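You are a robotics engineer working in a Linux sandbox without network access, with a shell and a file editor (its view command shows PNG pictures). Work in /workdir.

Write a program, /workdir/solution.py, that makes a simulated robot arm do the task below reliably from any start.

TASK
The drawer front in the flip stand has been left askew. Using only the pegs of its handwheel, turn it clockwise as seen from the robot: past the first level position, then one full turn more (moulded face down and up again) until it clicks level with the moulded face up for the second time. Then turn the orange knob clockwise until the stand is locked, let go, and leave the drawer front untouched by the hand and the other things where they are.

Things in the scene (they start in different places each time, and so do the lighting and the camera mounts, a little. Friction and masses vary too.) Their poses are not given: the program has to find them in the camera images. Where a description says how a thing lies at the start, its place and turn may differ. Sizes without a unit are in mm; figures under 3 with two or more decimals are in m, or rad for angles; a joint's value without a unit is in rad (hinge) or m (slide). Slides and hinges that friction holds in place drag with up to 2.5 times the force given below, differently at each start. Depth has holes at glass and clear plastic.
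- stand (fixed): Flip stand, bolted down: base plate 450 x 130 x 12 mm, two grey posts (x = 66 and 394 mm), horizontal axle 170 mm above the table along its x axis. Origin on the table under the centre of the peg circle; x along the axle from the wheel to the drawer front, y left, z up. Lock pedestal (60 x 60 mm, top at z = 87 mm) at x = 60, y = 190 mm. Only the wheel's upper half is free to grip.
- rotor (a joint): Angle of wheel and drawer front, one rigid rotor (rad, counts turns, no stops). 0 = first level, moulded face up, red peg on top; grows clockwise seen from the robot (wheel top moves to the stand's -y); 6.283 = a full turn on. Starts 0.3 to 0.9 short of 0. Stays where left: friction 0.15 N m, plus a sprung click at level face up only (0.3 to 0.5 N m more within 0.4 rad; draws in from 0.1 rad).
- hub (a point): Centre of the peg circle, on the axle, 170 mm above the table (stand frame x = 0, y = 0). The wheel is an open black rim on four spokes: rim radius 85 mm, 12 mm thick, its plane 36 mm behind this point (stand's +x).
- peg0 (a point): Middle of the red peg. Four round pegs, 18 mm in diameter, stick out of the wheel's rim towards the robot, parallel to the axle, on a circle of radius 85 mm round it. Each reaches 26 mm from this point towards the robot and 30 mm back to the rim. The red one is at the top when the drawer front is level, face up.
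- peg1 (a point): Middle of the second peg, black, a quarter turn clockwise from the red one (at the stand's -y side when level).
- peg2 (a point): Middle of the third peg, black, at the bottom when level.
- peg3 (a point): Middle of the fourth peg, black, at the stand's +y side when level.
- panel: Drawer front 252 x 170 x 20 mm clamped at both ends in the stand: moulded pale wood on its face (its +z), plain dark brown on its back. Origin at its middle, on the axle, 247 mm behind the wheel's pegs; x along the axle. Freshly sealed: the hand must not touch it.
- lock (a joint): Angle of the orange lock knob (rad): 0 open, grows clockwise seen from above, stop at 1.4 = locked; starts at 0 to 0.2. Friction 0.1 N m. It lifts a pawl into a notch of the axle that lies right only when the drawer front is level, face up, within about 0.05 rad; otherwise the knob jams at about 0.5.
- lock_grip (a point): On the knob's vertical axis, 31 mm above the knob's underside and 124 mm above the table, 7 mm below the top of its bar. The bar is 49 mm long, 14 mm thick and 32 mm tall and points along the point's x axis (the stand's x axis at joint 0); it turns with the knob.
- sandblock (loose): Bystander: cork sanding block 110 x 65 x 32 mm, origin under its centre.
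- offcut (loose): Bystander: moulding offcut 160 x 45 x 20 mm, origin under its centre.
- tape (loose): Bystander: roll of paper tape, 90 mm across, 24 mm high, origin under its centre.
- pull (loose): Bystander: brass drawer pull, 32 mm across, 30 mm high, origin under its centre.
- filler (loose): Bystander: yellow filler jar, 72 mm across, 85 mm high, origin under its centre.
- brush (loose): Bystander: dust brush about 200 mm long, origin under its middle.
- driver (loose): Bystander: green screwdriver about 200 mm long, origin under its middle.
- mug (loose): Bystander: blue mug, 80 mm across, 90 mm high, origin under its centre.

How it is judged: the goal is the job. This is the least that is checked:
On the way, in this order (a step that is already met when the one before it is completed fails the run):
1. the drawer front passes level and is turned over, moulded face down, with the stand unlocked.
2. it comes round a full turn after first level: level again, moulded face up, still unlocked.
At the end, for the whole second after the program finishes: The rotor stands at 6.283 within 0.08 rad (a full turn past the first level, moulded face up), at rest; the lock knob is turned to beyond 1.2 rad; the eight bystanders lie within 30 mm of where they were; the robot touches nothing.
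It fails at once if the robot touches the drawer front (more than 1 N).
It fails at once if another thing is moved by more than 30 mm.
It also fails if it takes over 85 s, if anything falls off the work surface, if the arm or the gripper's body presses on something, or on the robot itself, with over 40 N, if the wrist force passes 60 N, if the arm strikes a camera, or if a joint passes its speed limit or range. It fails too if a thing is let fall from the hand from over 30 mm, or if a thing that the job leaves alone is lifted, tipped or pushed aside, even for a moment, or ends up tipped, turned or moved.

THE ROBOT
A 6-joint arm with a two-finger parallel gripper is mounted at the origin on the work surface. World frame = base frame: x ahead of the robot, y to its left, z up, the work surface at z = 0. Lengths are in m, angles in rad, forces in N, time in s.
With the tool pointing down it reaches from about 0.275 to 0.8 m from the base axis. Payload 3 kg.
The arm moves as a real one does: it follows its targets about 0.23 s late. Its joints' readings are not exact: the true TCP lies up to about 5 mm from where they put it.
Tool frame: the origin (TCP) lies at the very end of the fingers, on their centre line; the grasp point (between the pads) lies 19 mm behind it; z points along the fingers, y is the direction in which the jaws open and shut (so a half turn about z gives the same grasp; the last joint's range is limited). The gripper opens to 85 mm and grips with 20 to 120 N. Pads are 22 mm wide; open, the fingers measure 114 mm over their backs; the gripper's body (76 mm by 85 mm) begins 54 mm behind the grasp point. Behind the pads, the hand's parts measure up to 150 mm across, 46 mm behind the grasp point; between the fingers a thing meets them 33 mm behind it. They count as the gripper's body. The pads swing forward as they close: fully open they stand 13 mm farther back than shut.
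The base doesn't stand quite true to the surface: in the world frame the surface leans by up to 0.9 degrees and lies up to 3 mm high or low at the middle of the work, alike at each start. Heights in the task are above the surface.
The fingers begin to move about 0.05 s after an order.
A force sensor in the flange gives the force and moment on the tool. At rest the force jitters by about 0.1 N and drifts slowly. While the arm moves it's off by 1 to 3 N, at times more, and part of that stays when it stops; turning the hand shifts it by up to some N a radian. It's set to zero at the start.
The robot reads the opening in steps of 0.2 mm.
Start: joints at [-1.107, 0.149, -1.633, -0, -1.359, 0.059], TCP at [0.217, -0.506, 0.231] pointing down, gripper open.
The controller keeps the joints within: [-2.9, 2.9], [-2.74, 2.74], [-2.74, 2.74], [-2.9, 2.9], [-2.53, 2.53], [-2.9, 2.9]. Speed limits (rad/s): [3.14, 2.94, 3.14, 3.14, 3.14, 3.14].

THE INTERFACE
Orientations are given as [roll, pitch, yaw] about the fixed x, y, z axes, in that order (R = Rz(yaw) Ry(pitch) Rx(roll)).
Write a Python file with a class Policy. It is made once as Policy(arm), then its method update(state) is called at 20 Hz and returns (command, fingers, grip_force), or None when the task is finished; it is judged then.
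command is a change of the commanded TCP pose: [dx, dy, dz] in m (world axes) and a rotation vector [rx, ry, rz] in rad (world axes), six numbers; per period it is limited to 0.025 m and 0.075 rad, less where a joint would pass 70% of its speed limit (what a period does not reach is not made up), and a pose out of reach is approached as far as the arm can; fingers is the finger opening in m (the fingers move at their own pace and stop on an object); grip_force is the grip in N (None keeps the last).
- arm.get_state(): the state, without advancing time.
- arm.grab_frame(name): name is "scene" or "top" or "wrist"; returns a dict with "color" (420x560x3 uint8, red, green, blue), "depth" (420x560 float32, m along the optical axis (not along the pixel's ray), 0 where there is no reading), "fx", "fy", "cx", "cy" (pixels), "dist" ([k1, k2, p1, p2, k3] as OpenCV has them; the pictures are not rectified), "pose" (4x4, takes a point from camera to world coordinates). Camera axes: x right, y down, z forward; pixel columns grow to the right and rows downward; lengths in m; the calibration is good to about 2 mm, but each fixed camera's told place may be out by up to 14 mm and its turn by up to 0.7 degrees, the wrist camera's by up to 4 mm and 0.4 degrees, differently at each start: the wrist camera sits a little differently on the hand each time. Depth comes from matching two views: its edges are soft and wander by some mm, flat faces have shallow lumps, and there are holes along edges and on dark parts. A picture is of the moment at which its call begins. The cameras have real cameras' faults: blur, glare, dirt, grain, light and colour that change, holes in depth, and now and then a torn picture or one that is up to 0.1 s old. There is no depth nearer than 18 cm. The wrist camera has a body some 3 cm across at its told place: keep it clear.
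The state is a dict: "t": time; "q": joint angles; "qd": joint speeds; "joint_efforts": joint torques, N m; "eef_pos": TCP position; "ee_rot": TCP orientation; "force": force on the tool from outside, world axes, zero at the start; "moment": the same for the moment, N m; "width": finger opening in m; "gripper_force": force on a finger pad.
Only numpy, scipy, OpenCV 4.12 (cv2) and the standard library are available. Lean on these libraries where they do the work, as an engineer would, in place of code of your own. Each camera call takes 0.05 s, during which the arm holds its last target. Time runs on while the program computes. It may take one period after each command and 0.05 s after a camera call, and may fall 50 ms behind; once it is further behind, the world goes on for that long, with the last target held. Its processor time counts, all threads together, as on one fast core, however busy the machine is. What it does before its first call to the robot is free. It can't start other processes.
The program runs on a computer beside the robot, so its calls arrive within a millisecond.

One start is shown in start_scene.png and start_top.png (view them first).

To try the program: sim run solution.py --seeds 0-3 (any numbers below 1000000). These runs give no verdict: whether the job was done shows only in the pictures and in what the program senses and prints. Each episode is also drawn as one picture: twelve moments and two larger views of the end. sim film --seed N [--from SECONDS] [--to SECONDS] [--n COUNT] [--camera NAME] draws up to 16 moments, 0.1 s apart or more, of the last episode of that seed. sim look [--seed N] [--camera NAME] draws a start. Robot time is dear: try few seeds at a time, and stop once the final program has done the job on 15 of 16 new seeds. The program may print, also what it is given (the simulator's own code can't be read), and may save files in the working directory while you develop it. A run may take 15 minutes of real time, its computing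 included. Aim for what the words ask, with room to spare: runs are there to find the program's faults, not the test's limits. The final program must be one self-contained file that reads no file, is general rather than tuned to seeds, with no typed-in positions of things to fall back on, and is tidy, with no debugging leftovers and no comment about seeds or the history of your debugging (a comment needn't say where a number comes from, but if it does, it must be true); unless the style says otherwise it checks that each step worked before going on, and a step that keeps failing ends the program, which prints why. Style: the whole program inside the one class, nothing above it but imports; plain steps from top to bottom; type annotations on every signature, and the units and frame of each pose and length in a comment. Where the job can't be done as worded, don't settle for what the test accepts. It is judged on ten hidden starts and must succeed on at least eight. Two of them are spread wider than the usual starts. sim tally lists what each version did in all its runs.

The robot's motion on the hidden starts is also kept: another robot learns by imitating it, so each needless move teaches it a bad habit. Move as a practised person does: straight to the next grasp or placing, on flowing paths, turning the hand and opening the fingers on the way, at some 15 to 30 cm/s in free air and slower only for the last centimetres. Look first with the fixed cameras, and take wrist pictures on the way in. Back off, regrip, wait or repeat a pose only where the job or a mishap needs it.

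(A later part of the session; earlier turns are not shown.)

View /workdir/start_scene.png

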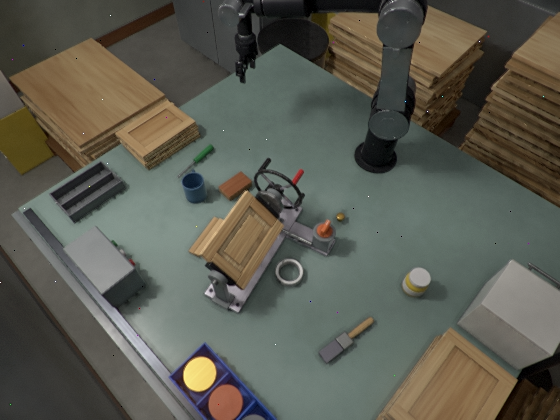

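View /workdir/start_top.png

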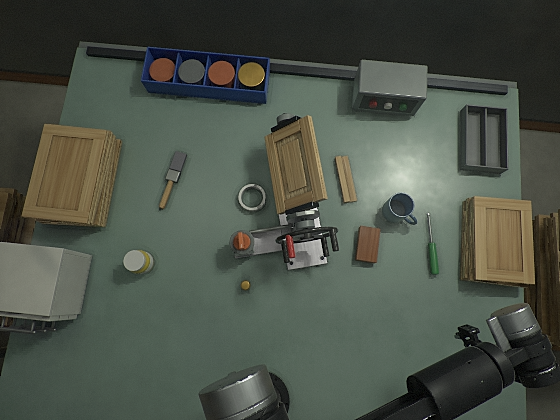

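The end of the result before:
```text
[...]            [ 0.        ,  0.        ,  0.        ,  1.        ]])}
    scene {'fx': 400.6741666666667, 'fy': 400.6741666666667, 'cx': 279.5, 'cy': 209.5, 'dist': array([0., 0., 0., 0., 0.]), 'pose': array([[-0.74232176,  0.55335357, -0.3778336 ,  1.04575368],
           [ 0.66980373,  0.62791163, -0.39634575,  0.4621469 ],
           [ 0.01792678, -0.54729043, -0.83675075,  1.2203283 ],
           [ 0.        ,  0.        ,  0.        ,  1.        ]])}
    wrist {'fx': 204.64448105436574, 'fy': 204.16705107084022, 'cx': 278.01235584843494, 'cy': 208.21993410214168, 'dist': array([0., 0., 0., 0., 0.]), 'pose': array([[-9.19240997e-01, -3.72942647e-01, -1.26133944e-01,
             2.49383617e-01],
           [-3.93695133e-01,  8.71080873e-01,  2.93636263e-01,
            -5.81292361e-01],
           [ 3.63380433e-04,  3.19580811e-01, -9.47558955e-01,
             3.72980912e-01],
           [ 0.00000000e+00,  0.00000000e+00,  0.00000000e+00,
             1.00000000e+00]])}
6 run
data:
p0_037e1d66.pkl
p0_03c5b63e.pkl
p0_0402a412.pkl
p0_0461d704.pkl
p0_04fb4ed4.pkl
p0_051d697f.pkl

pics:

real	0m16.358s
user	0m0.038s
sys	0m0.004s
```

```bash
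cd /workdir; cat > dev/v.py <<'E'
import numpy as np, pickle, cv2
tags='0402a412 04fb4ed4 03c5b63e 0461d704 037e1d66 051d697f'.split()
D=[pickle.load(open(f'data/p0_{t}.pkl','rb')) for t in tags]
def cloud(f):
    K=np.array([[f['fx'],0,f['cx']],[0,f['fy'],f['cy']],[0,0,1]])
    v,u=np.mgrid[:420,:560]
    n=cv2.undistortPoints(np.stack([u,v],-1).reshape(-1,1,2).astype(np.float32),K,np.array(f['dist'])).reshape(420,560,2)
    p=np.dstack([n,np.ones((420,560))])*f['depth'][...,None]
    return p@f['pose'][:3,:3].T+f['pose'][:3,3]
if __name__=='__main__':
  for n in ['top','scene']:
    ims=[d[n][0]['color'][...,::-1] for d in D]
    cv2.imwrite(f'/tmp/{n}.png',np.vstack([np.hstack(ims[:3]),np.hstack(ims[3:])]))
    ims=[]
    for d in D:
        f=d[n][0]; z=cloud(f)[...,2]
        im=cv2.applyColorMap(np.clip((z+.02)/.3*255,0,255).astype(np.uint8),cv2.COLORMAP_TURBO); im[f['depth']==0]=0
        ims.append(cv2.resize(im[80:330,150:420],None,fx=2.3,fy=2.3,interpolation=0))
    cv2.imwrite(f'/tmp/{n}_d.png',np.vstack([np.hstack(ims[:3]),np.hstack(ims[3:])]))
  cv2.imwrite('/tmp/w.png',D[0]['wrist'][0]['color'][...,::-1])
E
python3 dev/v.py
```

View /tmp/top.png

View /tmp/top_d.png

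View /tmp/scene.png

View /tmp/w.png

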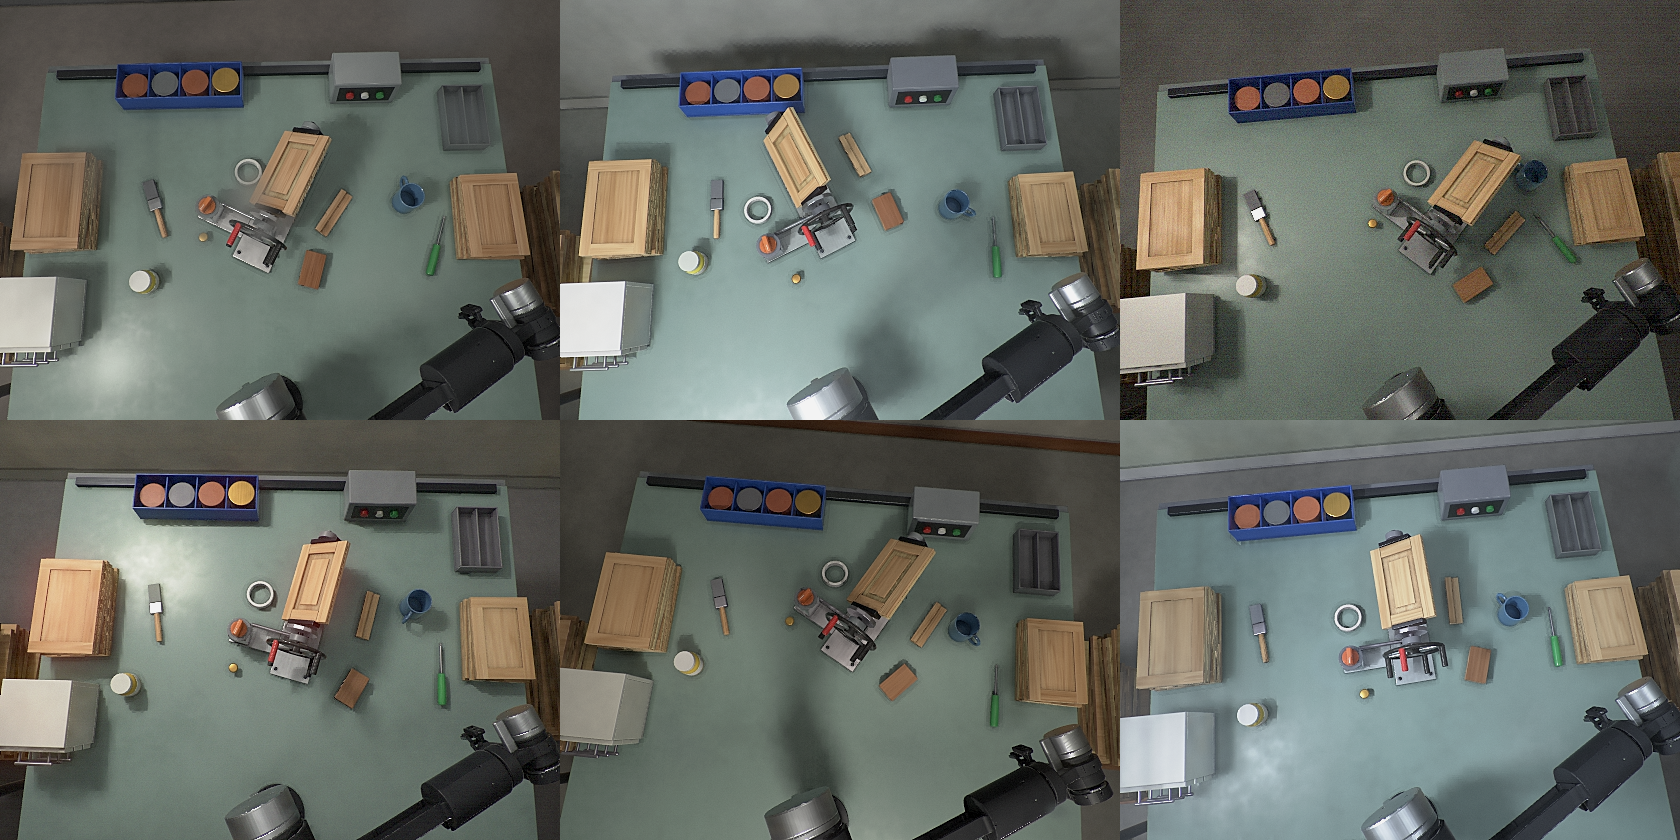

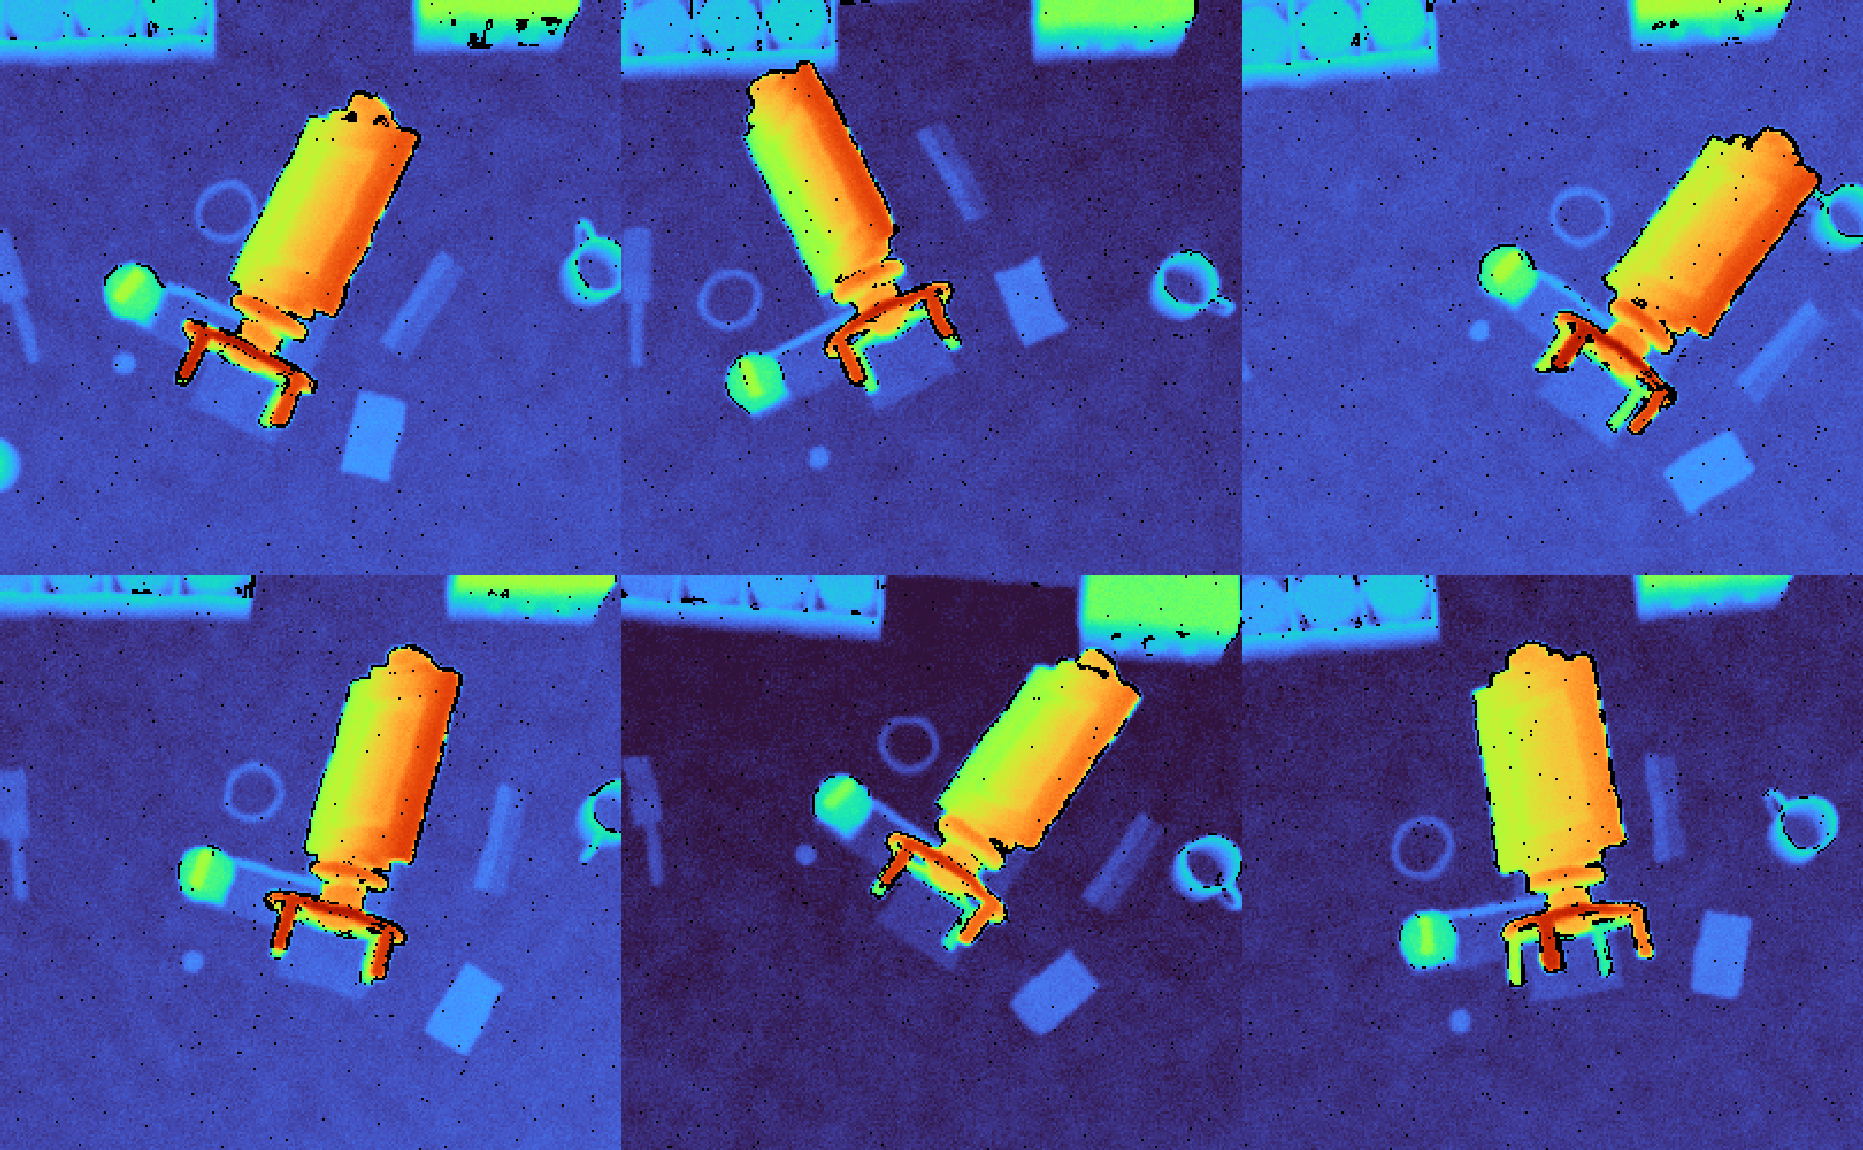

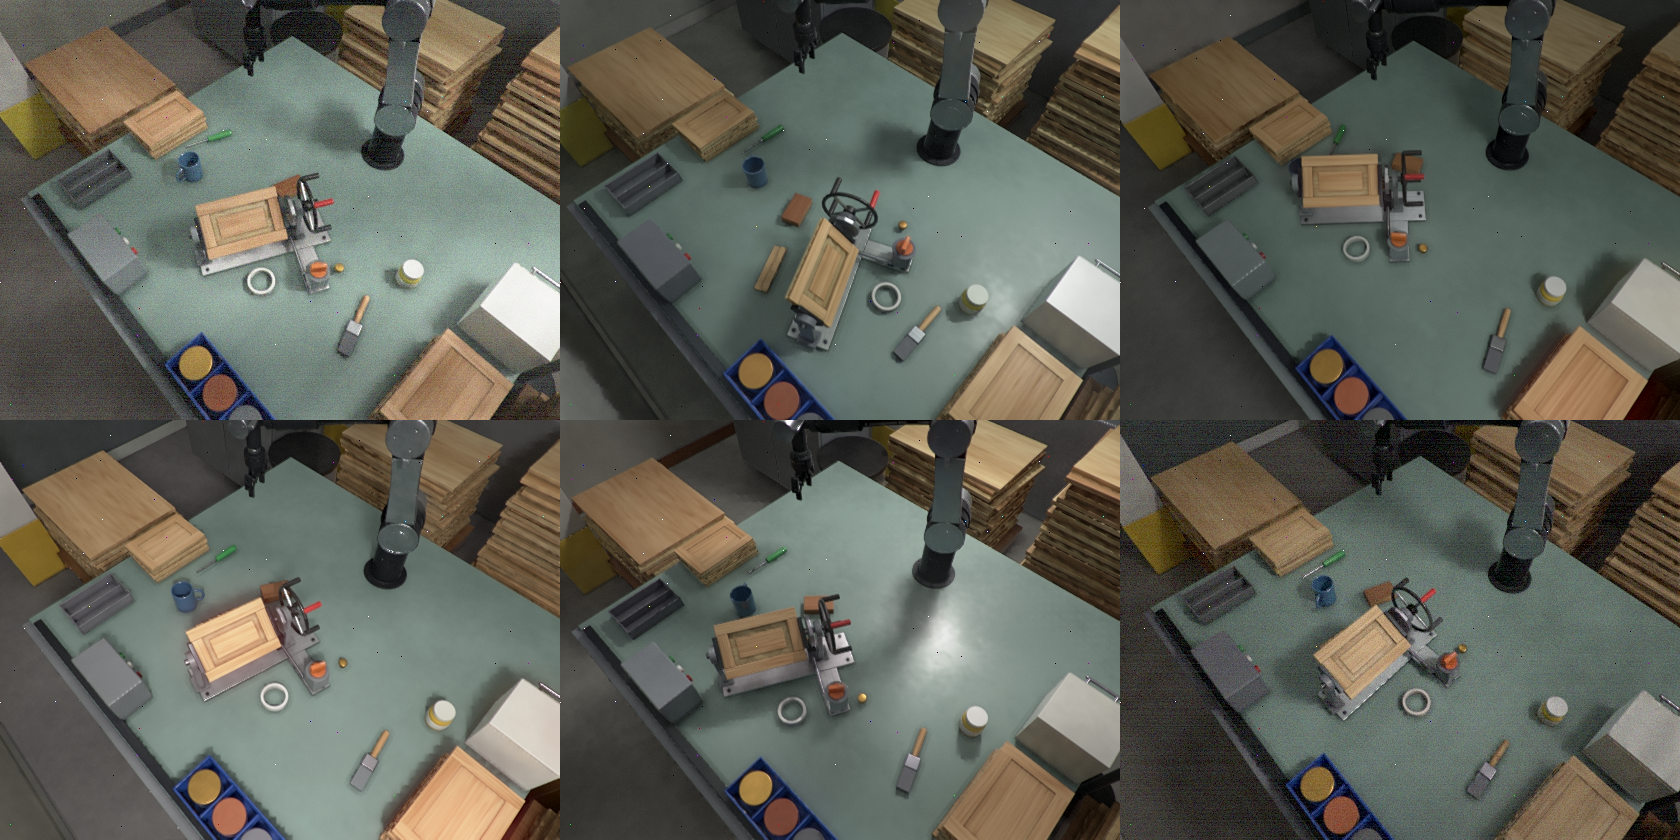

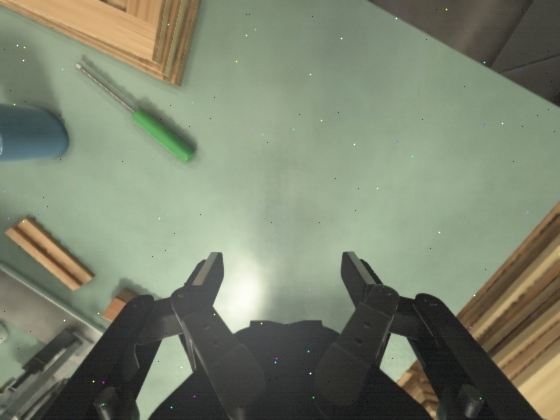

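```bash
cd /workdir; cat > dev/fit0.py <<'E'
import sys; sys.path.insert(0,'dev')
from v import *
from scipy.optimize import least_squares
from scipy import ndimage
import time
def table(P):
    P=P[(abs(P[:,2])<.05)&(P[:,0]>.15)&(P[:,0]<.9)&(abs(P[:,1])<.5)][::7]
    A=np.c_[P[:,:2],np.ones(len(P))]; c=np.array([0,0,np.median(P[:,2])])
    for tol in(.02,.01,.005,.004):
        k=abs(A@c-P[:,2])<tol; c=np.linalg.lstsq(A[k],P[k,2],rcond=None)[0]
    return c,np.std((A@c-P[:,2])[k])
def box(p,h):
    d=abs(p)-h; return np.linalg.norm(np.maximum(d,0),axis=1)+np.minimum(d.max(1),0)
def tos(P,x):
    c,s=np.cos(x[2]),np.sin(x[2]); d=P-[x[0],x[1],0]
    return np.c_[c*d[:,0]+s*d[:,1],-s*d[:,0]+c*d[:,1],d[:,2]]
def sdf(P,x):
    S=tos(P,x); c,s=np.cos(x[3]),np.sin(x[3]); z=S[:,2]-.17
    R=np.c_[S[:,0],c*S[:,1]+s*z,-s*S[:,1]+c*z]
    pan=box(R-[.247,0,0],[.126,.085,.01])
    rim=np.hypot(np.hypot(R[:,1],R[:,2])-.085,R[:,0]-.036)-.006
    a=np.maximum(abs(R[:,1]),abs(R[:,2])); b=np.minimum(abs(R[:,1]),abs(R[:,2]))
    peg=np.maximum(np.hypot(a-.085,b)-.009,abs(R[:,0]-.002)-.028)
    bar=box(S-[.06,.19,.115],[.0245,.007,.016])
    return np.min([pan,rim,peg,bar],0)
if __name__=='__main__':
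 out=[]
 for d in D:
  for n in ['top','scene']:
    f=d[n][0]; P=cloud(f)[f['depth']>0]; c,sd=table(P)
    nrm=np.array([-c[0],-c[1],1]); nrm/=np.linalg.norm(nrm)
    ex=np.cross([0,1,0],nrm); ex/=np.linalg.norm(ex); R=np.c_[ex,np.cross(nrm,ex),nrm]
    Q=(P-[0,0,c[2]])@R
    if n=='top':
        H=Q[(Q[:,2]>.15)&(Q[:,2]<.28)&(Q[:,0]>.2)&(Q[:,0]<1.1)&(abs(Q[:,1])<.45)]
        m=np.median(H[:,:2],0); H=H[np.linalg.norm(H[:,:2]-m,axis=1)<.3]
        ax=np.linalg.svd(H[:,:2]-H[:,:2].mean(0),full_matrices=False)[2][0]; ax*=np.sign(ax[0])
        x=np.r_[m-.22*ax,np.arctan2(ax[1],ax[0]),-.6]; print('init',x.round(3))
    S=tos(Q,x); K=Q[(S[:,2]>.105)&(S[:,2]<.28)&(S[:,0]>-.08)&(S[:,0]<.42)&(S[:,1]>-.14)&(S[:,1]<.25)]
    t=time.time()
    for fs in(.015,.003): x=least_squares(lambda x:sdf(K,x),x,loss='cauchy',f_scale=fs,x_scale=[1,1,5,10]).x
    print(n,c.round(4),round(sd,4),x.round(4),len(K),np.mean(abs(sdf(K,x))<.005).round(2),round(time.time()-t,3))
    out.append(tos(Q,x))
 im=np.zeros((900,1200,3),np.uint8)
 for i,S in enumerate(out):
    S=S[(S[:,2]>.006)&(S[:,2]<.3)&(S[:,0]>-.1)&(S[:,0]<.49)&(S[:,1]>-.14)&(S[:,1]<.29)]
    if i%2: continue
    col=cv2.applyColorMap(np.clip(S[:,2]/.28*255,0,255).astype(np.uint8),cv2.COLORMAP_TURBO)[:,0]
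    for (u,v),cc in zip(np.c_[(S[:,0]+.1)*2000,(.3-S[:,1])*2000].astype(int),col): cv2.circle(im,(int(u),int(v)),1,cc.tolist(),-1)
 cv2.imwrite('/tmp/a.png',im)
E
python3 dev/fit0.py
```

View /tmp/a.png

```text
init [ 0.436  0.046 -0.506 -0.6  ]
top [-0.0126 -0.0011  0.0093] 0.002 [ 0.4571  0.0563 -0.4248 -0.7458] 5462 0.48 0.259
scene [-0.0183  0.0051  0.0164] 0.0021 [ 0.4405  0.0564 -0.4193 -0.7305] 6049 0.52 0.301
init [ 0.475  0.01   0.382 -0.6  ]
top [-0.0128  0.0076  0.0026] 0.002 [ 0.4876  0.0259  0.469  -0.7461] 4827 0.5 0.166
scene [-0.0061  0.0026 -0.0094] 0.0021 [ 0.5121  0.0128  0.4856 -0.8639] 6027 0.53 0.419
init [ 0.441 -0.081 -0.795 -0.6  ]
top [-0.0046 -0.0011  0.0083] 0.002 [ 0.4562 -0.0818 -0.7579 -0.5963] 5581 0.6 0.2
scene [-0.0089  0.0074 -0.0112] 0.0021 [ 0.4398 -0.0746 -0.7493 -0.5968] 4812 0.56 0.147
init [ 0.43  -0.051 -0.303 -0.6  ]
top [-0.0118 -0.011   0.0082] 0.002 [ 0.4473 -0.0446 -0.2196 -0.8507] 5233 0.47 0.249
scene [-0.0062 -0.0068 -0.0007] 0.0021 [ 0.4527 -0.0407 -0.2543 -0.7187] 5961 0.56 0.166
init [ 0.494 -0.022 -0.566 -0.6  ]
top [-0.0134 -0.0023 -0.006 ] 0.002 [ 0.5181 -0.02   -0.541  -0.6075] 5150 0.62 0.174
scene [-0.0158 -0.0031  0.0156] 0.0021 [ 0.5217 -0.0264 -0.5152 -0.6084] 5948 0.56 0.178
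init [ 0.447 -0.064  0.048 -0.6  ]
top [-0.0103 -0.0027 -0.0024] 0.002 [ 0.4504 -0.0627  0.0418 -0.4221] 6100 0.61 0.292
scene [-0.0138 -0.0087  0.0121] 0.0021 [ 0.4544 -0.0711  0.0545 -0.4193] 6088 0.54 0.149
```

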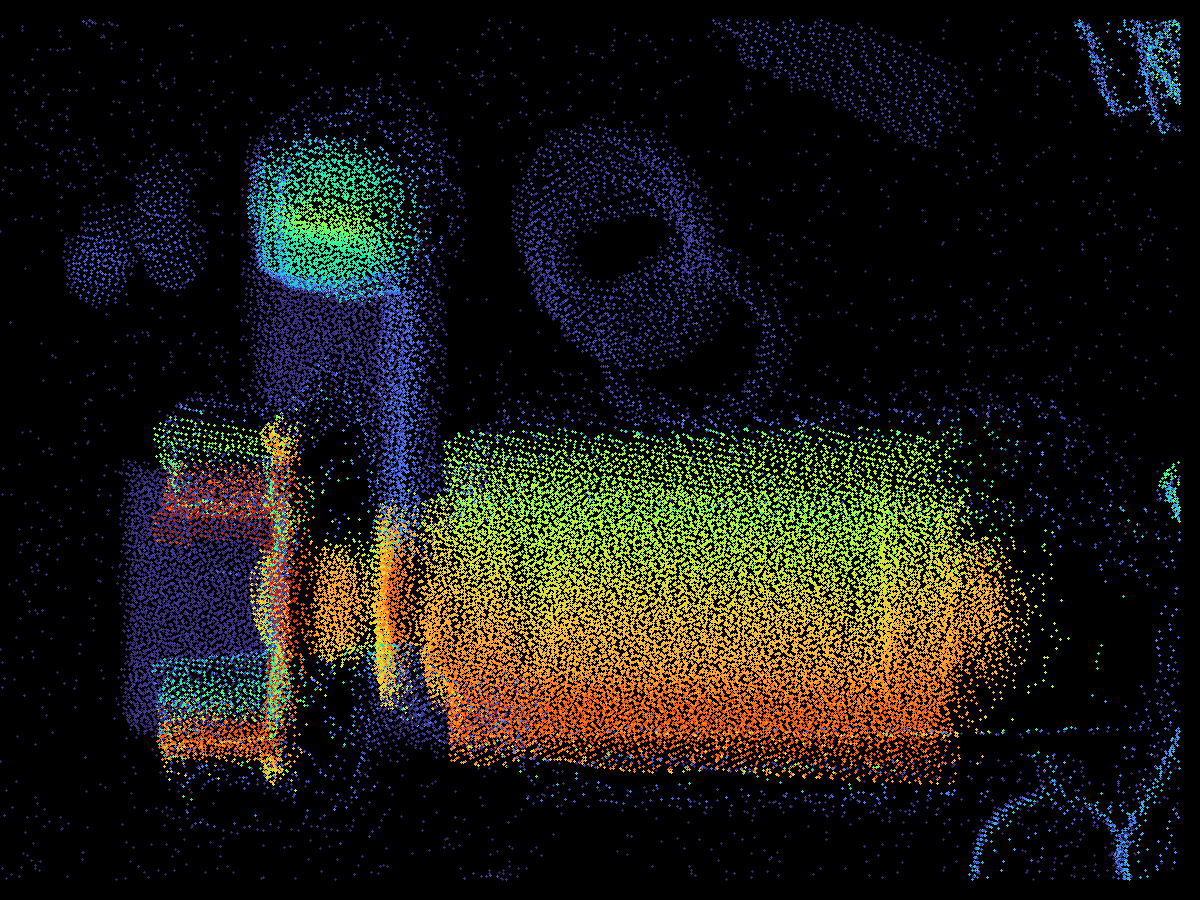

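```bash
cd /workdir; cat > dev/probe1.py <<'E'
import numpy as np, pickle
from scipy.spatial.transform import Rotation as Rot
G={0:(0.45,0.056,-0.42),1:(0.50,0.02,0.48),5:(0.452,-0.066,0.05)}
T={'0402a412':0,'04fb4ed4':1,'051d697f':5}
class Policy:
    def __init__(self, arm):
        self.arm=arm; self.s=arm.get_state()
        f=arm.grab_frame('top')
        self.seed=0 if abs(f['pose'][0,3]-.3266)<1e-3 else 1 if abs(f['pose'][0,3]-.2994)<1e-3 else 5
        self.p=self.s['eef_pos'].copy(); self.yaw=self.s['ee_rot'][2]; self.log=[]; self.fr=[]
        self.g=self.run()
    def update(self,s):
        self.s=s; self.log.append((s,self.p.copy(),self.yaw)); return next(self.g,None)
    def move(self,p,yaw,T,w,shots=()):
        p0,y0=self.p.copy(),self.yaw; n=int(T*20)
        for i in range(1,n+1):
            u=i/n; u=u*u*(3-2*u); q=p0+(p-p0)*u; y=y0+(yaw-y0)*u
            c=np.r_[q-self.p,0,0,y-self.yaw]; self.p,self.yaw=q,y
            if n-i in shots: self.fr.append((self.arm.get_state(),self.arm.grab_frame('wrist')))
            yield c,w,20
    def run(self):
        x,y,a=G[self.seed]; R=Rot.from_euler('z',a).as_matrix(); W=lambda *p:R@np.array(p)+[x,y,0]
        yield from self.move(W(0,.03,.35),a,2.8,.045,(16,10,5))
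        yield from self.move(self.p,a,.6,.045,(10,1,0))
        yield from self.move(W(0,0,.30),a,.8,.045)
        yield from self.move(self.p,a,.5,.045,(0,))
        yield from self.move(W(0.06,.19,.24),a,1.4,.045,(14,7))
        yield from self.move(self.p,a,.5,.045,(0,))
        pickle.dump((self.log,self.fr),open(f'data/p1_{self.seed}.pkl','wb'))
E
sim run dev/probe1.py --seeds 0-1; sim run dev/probe1.py --seeds 5; cat > dev/v1.py <<'E'
import sys; sys.path.insert(0,'dev')
from v import *
for s in (0,1,5):
    log,fr=pickle.load(open(f'data/p1_{s}.pkl','rb'))
    rows=[]
    for i in (0,2,5,6,8,9):
        f=fr[i][1]; z=cloud(f)[...,2]
        im=cv2.applyColorMap(np.clip((z+.02)/.3*255,0,255).astype(np.uint8),cv2.COLORMAP_TURBO); im[f['depth']==0]=0
        rows.append(np.vstack([f['color'][...,::-1],im]))
    cv2.imwrite(f'/tmp/w{s}.png',np.vstack([np.hstack(rows[:3]),np.hstack(rows[3:])]))
for s,p,y in log[::3]: print(round(s['t'],2),p.round(4),(s['eef_pos']-p).round(4),round(s['ee_rot'][2]-y,3),s['force'].round(1),s['moment'].round(2),s['width'],s['q'].round(2))
E
python3 dev/v1.py
```

View /tmp/w0.png

```text
seed 0: ran (8.45 s)
  peaks (forces smoothed over 0.04 s; joint_speed as a share of its limit): {'wrist_N': 0.76, 'joint_speed': 0.27}
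seed 1: ran (8.45 s)
  peaks (forces smoothed over 0.04 s; joint_speed as a share of its limit): {'wrist_N': 0.72, 'joint_speed': 0.25}
seed 0 drawn, picture: /workdir/pics/film_8_0.png
seed 1 drawn, picture: /workdir/pics/film_8_1.png
2 run
seed 5: ran (8.45 s)
  peaks (forces smoothed over 0.04 s; joint_speed as a share of its limit): {'wrist_N': 0.72, 'joint_speed': 0.21}
seed 5 drawn, picture: /workdir/pics/film_9_5.png
1 run
0.05 [ 0.2165 -0.5053  0.2308] [ 0.  0. -0.] -0.0 [-0.4 -0.   0.2] [-0.  0. -0.] 0.085436 [-1.11  0.15 -1.63  0.   -1.36  0.06]
0.2 [ 0.2185 -0.5014  0.2317] [-0.0019 -0.0039 -0.001 ] -0.01 [-0.1 -0.2  0.3] [ 0.   -0.01 -0.  ] 0.07314 [-1.11  0.15 -1.63  0.   -1.36  0.06]
0.35 [ 0.224  -0.4903  0.2346] [-0.007  -0.0149 -0.0031] -0.037 [ 0.1 -0.3 -0.1] [-0.04 -0.03 -0.02] 0.051516 [-1.11  0.15 -1.63  0.   -1.36  0.06]
0.5 [ 0.2327 -0.4729  0.239 ] [-0.0111 -0.025  -0.0047] -0.06 [ 0.1 -0.2 -0.9] [-0.06 -0.   -0.02] 0.044944 [-1.09  0.13 -1.65  0.   -1.36  0.05]
0.65 [ 0.2442 -0.4499  0.2448] [-0.0152 -0.0318 -0.007 ] -0.081 [ 0.1 -0.6  0.6] [-0.05 -0.03 -0.03] 0.044944 [-1.07  0.1  -1.67  0.   -1.37  0.04]
0.8 [ 0.2579 -0.4223  0.2518] [-0.0184 -0.0386 -0.0088] -0.099 [-0.1  0.1 -0.6] [-0.06  0.01  0.  ] 0.044944 [-1.03  0.06 -1.7   0.   -1.38  0.02]
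0.95 [ 0.2735 -0.391   0.2598] [-0.0213 -0.0447 -0.0103] -0.115 [-0.  -0.5  0.8] [-0.03  0.01 -0.02] 0.044944 [-0.98  0.02 -1.74  0.   -1.39  0.  ]
1.1 [ 0.2906 -0.3568  0.2685] [-0.0236 -0.0499 -0.0115] -0.128 [-0.9 -1.6  1.4] [-0.06  0.02  0.01] 0.044944 [-0.92 -0.03 -1.77  0.   -1.4  -0.01]
1.25 [ 0.3086 -0.3206  0.2777] [-0.0254 -0.0538 -0.0124] -0.139 [-1.5 -0.9  0.4] [-0.05  0.03  0.02] 0.044944 [-0.85 -0.08 -1.8   0.   -1.42 -0.03]
1.4 [ 0.3273 -0.2832  0.2872] [-0.0265 -0.0563 -0.0129] -0.145 [-0.3 -2.1 -0.2] [-0.07  0.05  0.02] 0.044944 [-0.77 -0.13 -1.83  0.   -1.44 -0.04]
1.55 [ 0.346  -0.2456  0.2968] [-0.027  -0.0576 -0.0131] -0.148 [-0.6 -0.7  0.1] [-0.06  0.06  0.03] 0.044944 [-0.69 -0.17 -1.84  0.   -1.47 -0.04]
1.7 [ 0.3645 -0.2085  0.3062] [-0.0269 -0.0575 -0.0131] -0.148 [-2.  -0.7 -0.6] [-0.08  0.09  0.07] 0.044944 [-0.59 -0.2  -1.85  0.   -1.49 -0.05]
1.85 [ 0.3823 -0.1729  0.3152] [-0.027  -0.0557 -0.0138] -0.143 [-0.2 -2.  -0.4] [-0.09  0.04  0.05] 0.044944 [-0.5  -0.22 -1.85  0.   -1.51 -0.05]
2.0 [ 0.3989 -0.1395  0.3237] [-0.0281 -0.052  -0.0168] -0.134 [-1.4 -1.6  0.4] [-0.1   0.1   0.08] 0.044944 [-0.4  -0.23 -1.85  0.   -1.53 -0.05]
2.2 [ 0.4139 -0.1094  0.3314] [-0.023  -0.0411 -0.0124] -0.103 [-1.9 -1.4 -0.7] [-0.12  0.08  0.08] 0.044944 [-0.29 -0.23 -1.82  0.   -1.55 -0.05]
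2.35 [ 0.427  -0.0832  0.338 ] [-0.0232 -0.0404 -0.0096] -0.101 [-2.7 -2.   0.3] [-0.1   0.13  0.11] 0.044944 [-0.22 -0.23 -1.8   0.   -1.56 -0.05]
2.55 [ 0.4375 -0.062   0.3434] [-0.0182 -0.0298 -0.0068] -0.076 [-1.9 -2.4 -0.2] [-0.14  0.11  0.12] 0.044944 [-0.14 -0.21 -1.77  0.   -1.57 -0.05]
2.75 [ 0.4452 -0.0466  0.3473] [-0.0133 -0.0197 -0.0041] -0.051 [-1.8 -2.1 -0.3] [-0.11  0.1   0.11] 0.044944 [-0.08 -0.18 -1.74  0.   -1.58 -0.05]
2.9 [ 0.4496 -0.0378  0.3496] [-0.0092 -0.0152 -0.0029] -0.039 [-0.9 -2.7 -0. ] [-0.16  0.08  0.1 ] 0.044944 [-0.05 -0.17 -1.72  0.   -1.59 -0.05]
3.05 [ 0.4505 -0.036   0.35  ] [-0.0041 -0.0072 -0.0013] -0.018 [-1.6 -2.8 -0.6] [-0.18  0.09  0.13] 0.044944 [-0.02 -0.15 -1.7   0.   -1.59 -0.06]
3.25 [ 0.4505 -0.036   0.35  ] [-0.0009 -0.0016 -0.0001] -0.004 [-1.7 -2.7 -0. ] [-0.18  0.11  0.13] 0.044944 [-0.01 -0.14 -1.69  0.   -1.6  -0.06]
3.4 [ 0.4505 -0.036   0.35  ] [-0.0003 -0.0007  0.0003] -0.001 [-1.8 -3.2 -0.2] [-0.2   0.1   0.14] 0.044944 [-0.01 -0.14 -1.69  0.   -1.6  -0.06]
3.55 [ 0.4505 -0.036   0.35  ] [-0.0001 -0.0004  0.0005] -0.001 [-1.7 -3.4 -0.9] [-0.19  0.1   0.14] 0.044944 [-0.01 -0.14 -1.69  0.   -1.6  -0.06]
3.8 [ 0.4505 -0.0364  0.3494] [0.     0.0001 0.0011] -0.0 [-1.7 -3.2 -0.5] [-0.21  0.09  0.15] 0.044944 [-0.01 -0.14 -1.69  0.   -1.6  -0.06]
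3.95 [ 0.4507 -0.0407  0.3422] [-0.0002  0.0044  0.0083] 0.001 [-2.3 -3.3 -0.6] [-0.21  0.11  0.15] 0.044944 [-0.01 -0.14 -1.69  0.   -1.6  -0.06]
4.1 [ 0.4511 -0.0482  0.3297] [0.0003 0.0117 0.0196] 0.007 [-1.7 -2.6  1.3] [-0.14  0.11  0.13] 0.044944 [-0.01 -0.14 -1.69  0.   -1.59 -0.07]
4.25 [ 0.4515 -0.0565  0.3158] [0.0005 0.014  0.0218] 0.006 [-1.3 -1.8  0.7] [-0.13  0.1   0.12] 0.044944 [-0.02 -0.14 -1.71  0.   -1.57 -0.08]
4.4 [ 0.4519 -0.0632  0.3046] [-0.0001  0.0118  0.0189] 0.003 [-0.2 -2.6  0.9] [-0.13  0.07  0.11] 0.044944 [-0.04 -0.13 -1.73  0.   -1.54 -0.1 ]
4.55 [ 0.452 -0.066  0.3  ] [-0.0001  0.0066  0.0114] 0.0 [-1.6 -3.3  0. ] [-0.19  0.08  0.12] 0.044944 [-0.06 -0.13 -1.75  0.   -1.52 -0.11]
4.7 [ 0.452 -0.066  0.3  ] [-0.0001  0.0018  0.004 ] -0.001 [-1.4 -3.   0.3] [-0.15  0.07  0.11] 0.044944 [-0.07 -0.13 -1.77  0.   -1.5  -0.12]
4.85 [ 0.452 -0.066  0.3  ] [0.0001 0.0003 0.0017] -0.0 [-1.5 -2.4 -0.2] [-0.15  0.08  0.11] 0.044944 [-0.07 -0.13 -1.77  0.   -1.5  -0.12]
5.0 [ 0.452 -0.066  0.3  ] [ 0.0002 -0.0001  0.0011] -0.0 [-1.7 -2.3  0.5] [-0.13  0.11  0.13] 0.044944 [-0.07 -0.13 -1.77  0.   -1.5  -0.12]
5.2 [ 0.4527 -0.0632  0.2991] [-0.0006 -0.0029  0.0016] 0.0 [-1.9 -2.   0.5] [-0.11  0.1   0.11] 0.044944 [-0.07 -0.13 -1.77  0.   -1.5  -0.12]
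5.35 [ 0.4562 -0.0498  0.2949] [-0.0038 -0.0164  0.0051] -0.002 [-1.3 -2.9  0.4] [-0.19  0.09  0.1 ] 0.044944 [-0.07 -0.12 -1.77  0.   -1.49 -0.12]
5.5 [ 0.462  -0.0278  0.2881] [-0.0072 -0.0305  0.009 ] -0.007 [-1.4 -3.3  0.3] [-0.22  0.09  0.12] 0.044944 [-0.06 -0.12 -1.77  0.   -1.49 -0.1 ]
5.65 [ 4.692e-01 -1.000e-04  2.795e-01] [-0.0094 -0.0392  0.0121] -0.004 [-2.3 -3.2 -0.8] [-0.21  0.09  0.13] 0.044944 [-0.02 -0.11 -1.78  0.   -1.48 -0.06]
5.85 [0.4772 0.0304 0.27  ] [-0.0089 -0.036   0.0108] -0.001 [-0.3 -3.1  1.4] [-0.14  0.05  0.12] 0.044944 [ 0.06 -0.09 -1.78  0.   -1.45  0.01]
6.0 [0.4852 0.0609 0.2605] [-0.0123 -0.0431  0.011 ] -0.001 [-1.4 -3.2  0.4] [-0.14  0.08  0.11] 0.044944 [ 0.11 -0.07 -1.78  0.   -1.44  0.06]
6.15 [0.4924 0.0885 0.2519] [-0.0142 -0.0442  0.009 ] -0.001 [-1.6 -2.8  0.2] [-0.17  0.1   0.12] 0.044944 [ 0.16 -0.04 -1.77  0.   -1.42  0.11]
6.35 [0.4982 0.1105 0.2451] [-0.0109 -0.0329  0.0061] 0.0 [-0.9 -3.6 -0.5] [-0.18  0.08  0.12] 0.044944 [ 0.22 -0.   -1.75  0.   -1.4   0.17]
6.5 [0.5017 0.124  0.2409] [-0.0072 -0.0253  0.0065] 0.0 [-0.3 -2.7 -0.1] [-0.14  0.05  0.09] 0.044944 [ 0.26  0.02 -1.73  0.   -1.39  0.21]
6.65 [0.5024 0.1268 0.24  ] [-0.0032 -0.0116  0.0032] 0.001 [-0.3 -2.8  0.4] [-0.17  0.06  0.12] 0.044944 [ 0.29  0.05 -1.72  0.   -1.38  0.24]
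6.8 [0.5024 0.1268 0.24  ] [-0.0011 -0.0036  0.001 ] 0.001 [-1.6 -3.  -0.2] [-0.18  0.06  0.12] 0.044944 [ 0.3   0.06 -1.71  0.   -1.37  0.25]
6.95 [0.5024 0.1268 0.24  ] [-0.0003 -0.0012  0.0007] 0.0 [-1.1 -2.1 -0.3] [-0.14  0.08  0.09] 0.044944 [ 0.31  0.06 -1.71  0.   -1.37  0.26]
7.15 [0.5024 0.1268 0.24  ] [ 0.     -0.0005  0.0007] -0.0 [-1.7 -2.7 -0.3] [-0.18  0.09  0.12] 0.044944 [ 0.31  0.06 -1.71  0.   -1.37  0.26]
```

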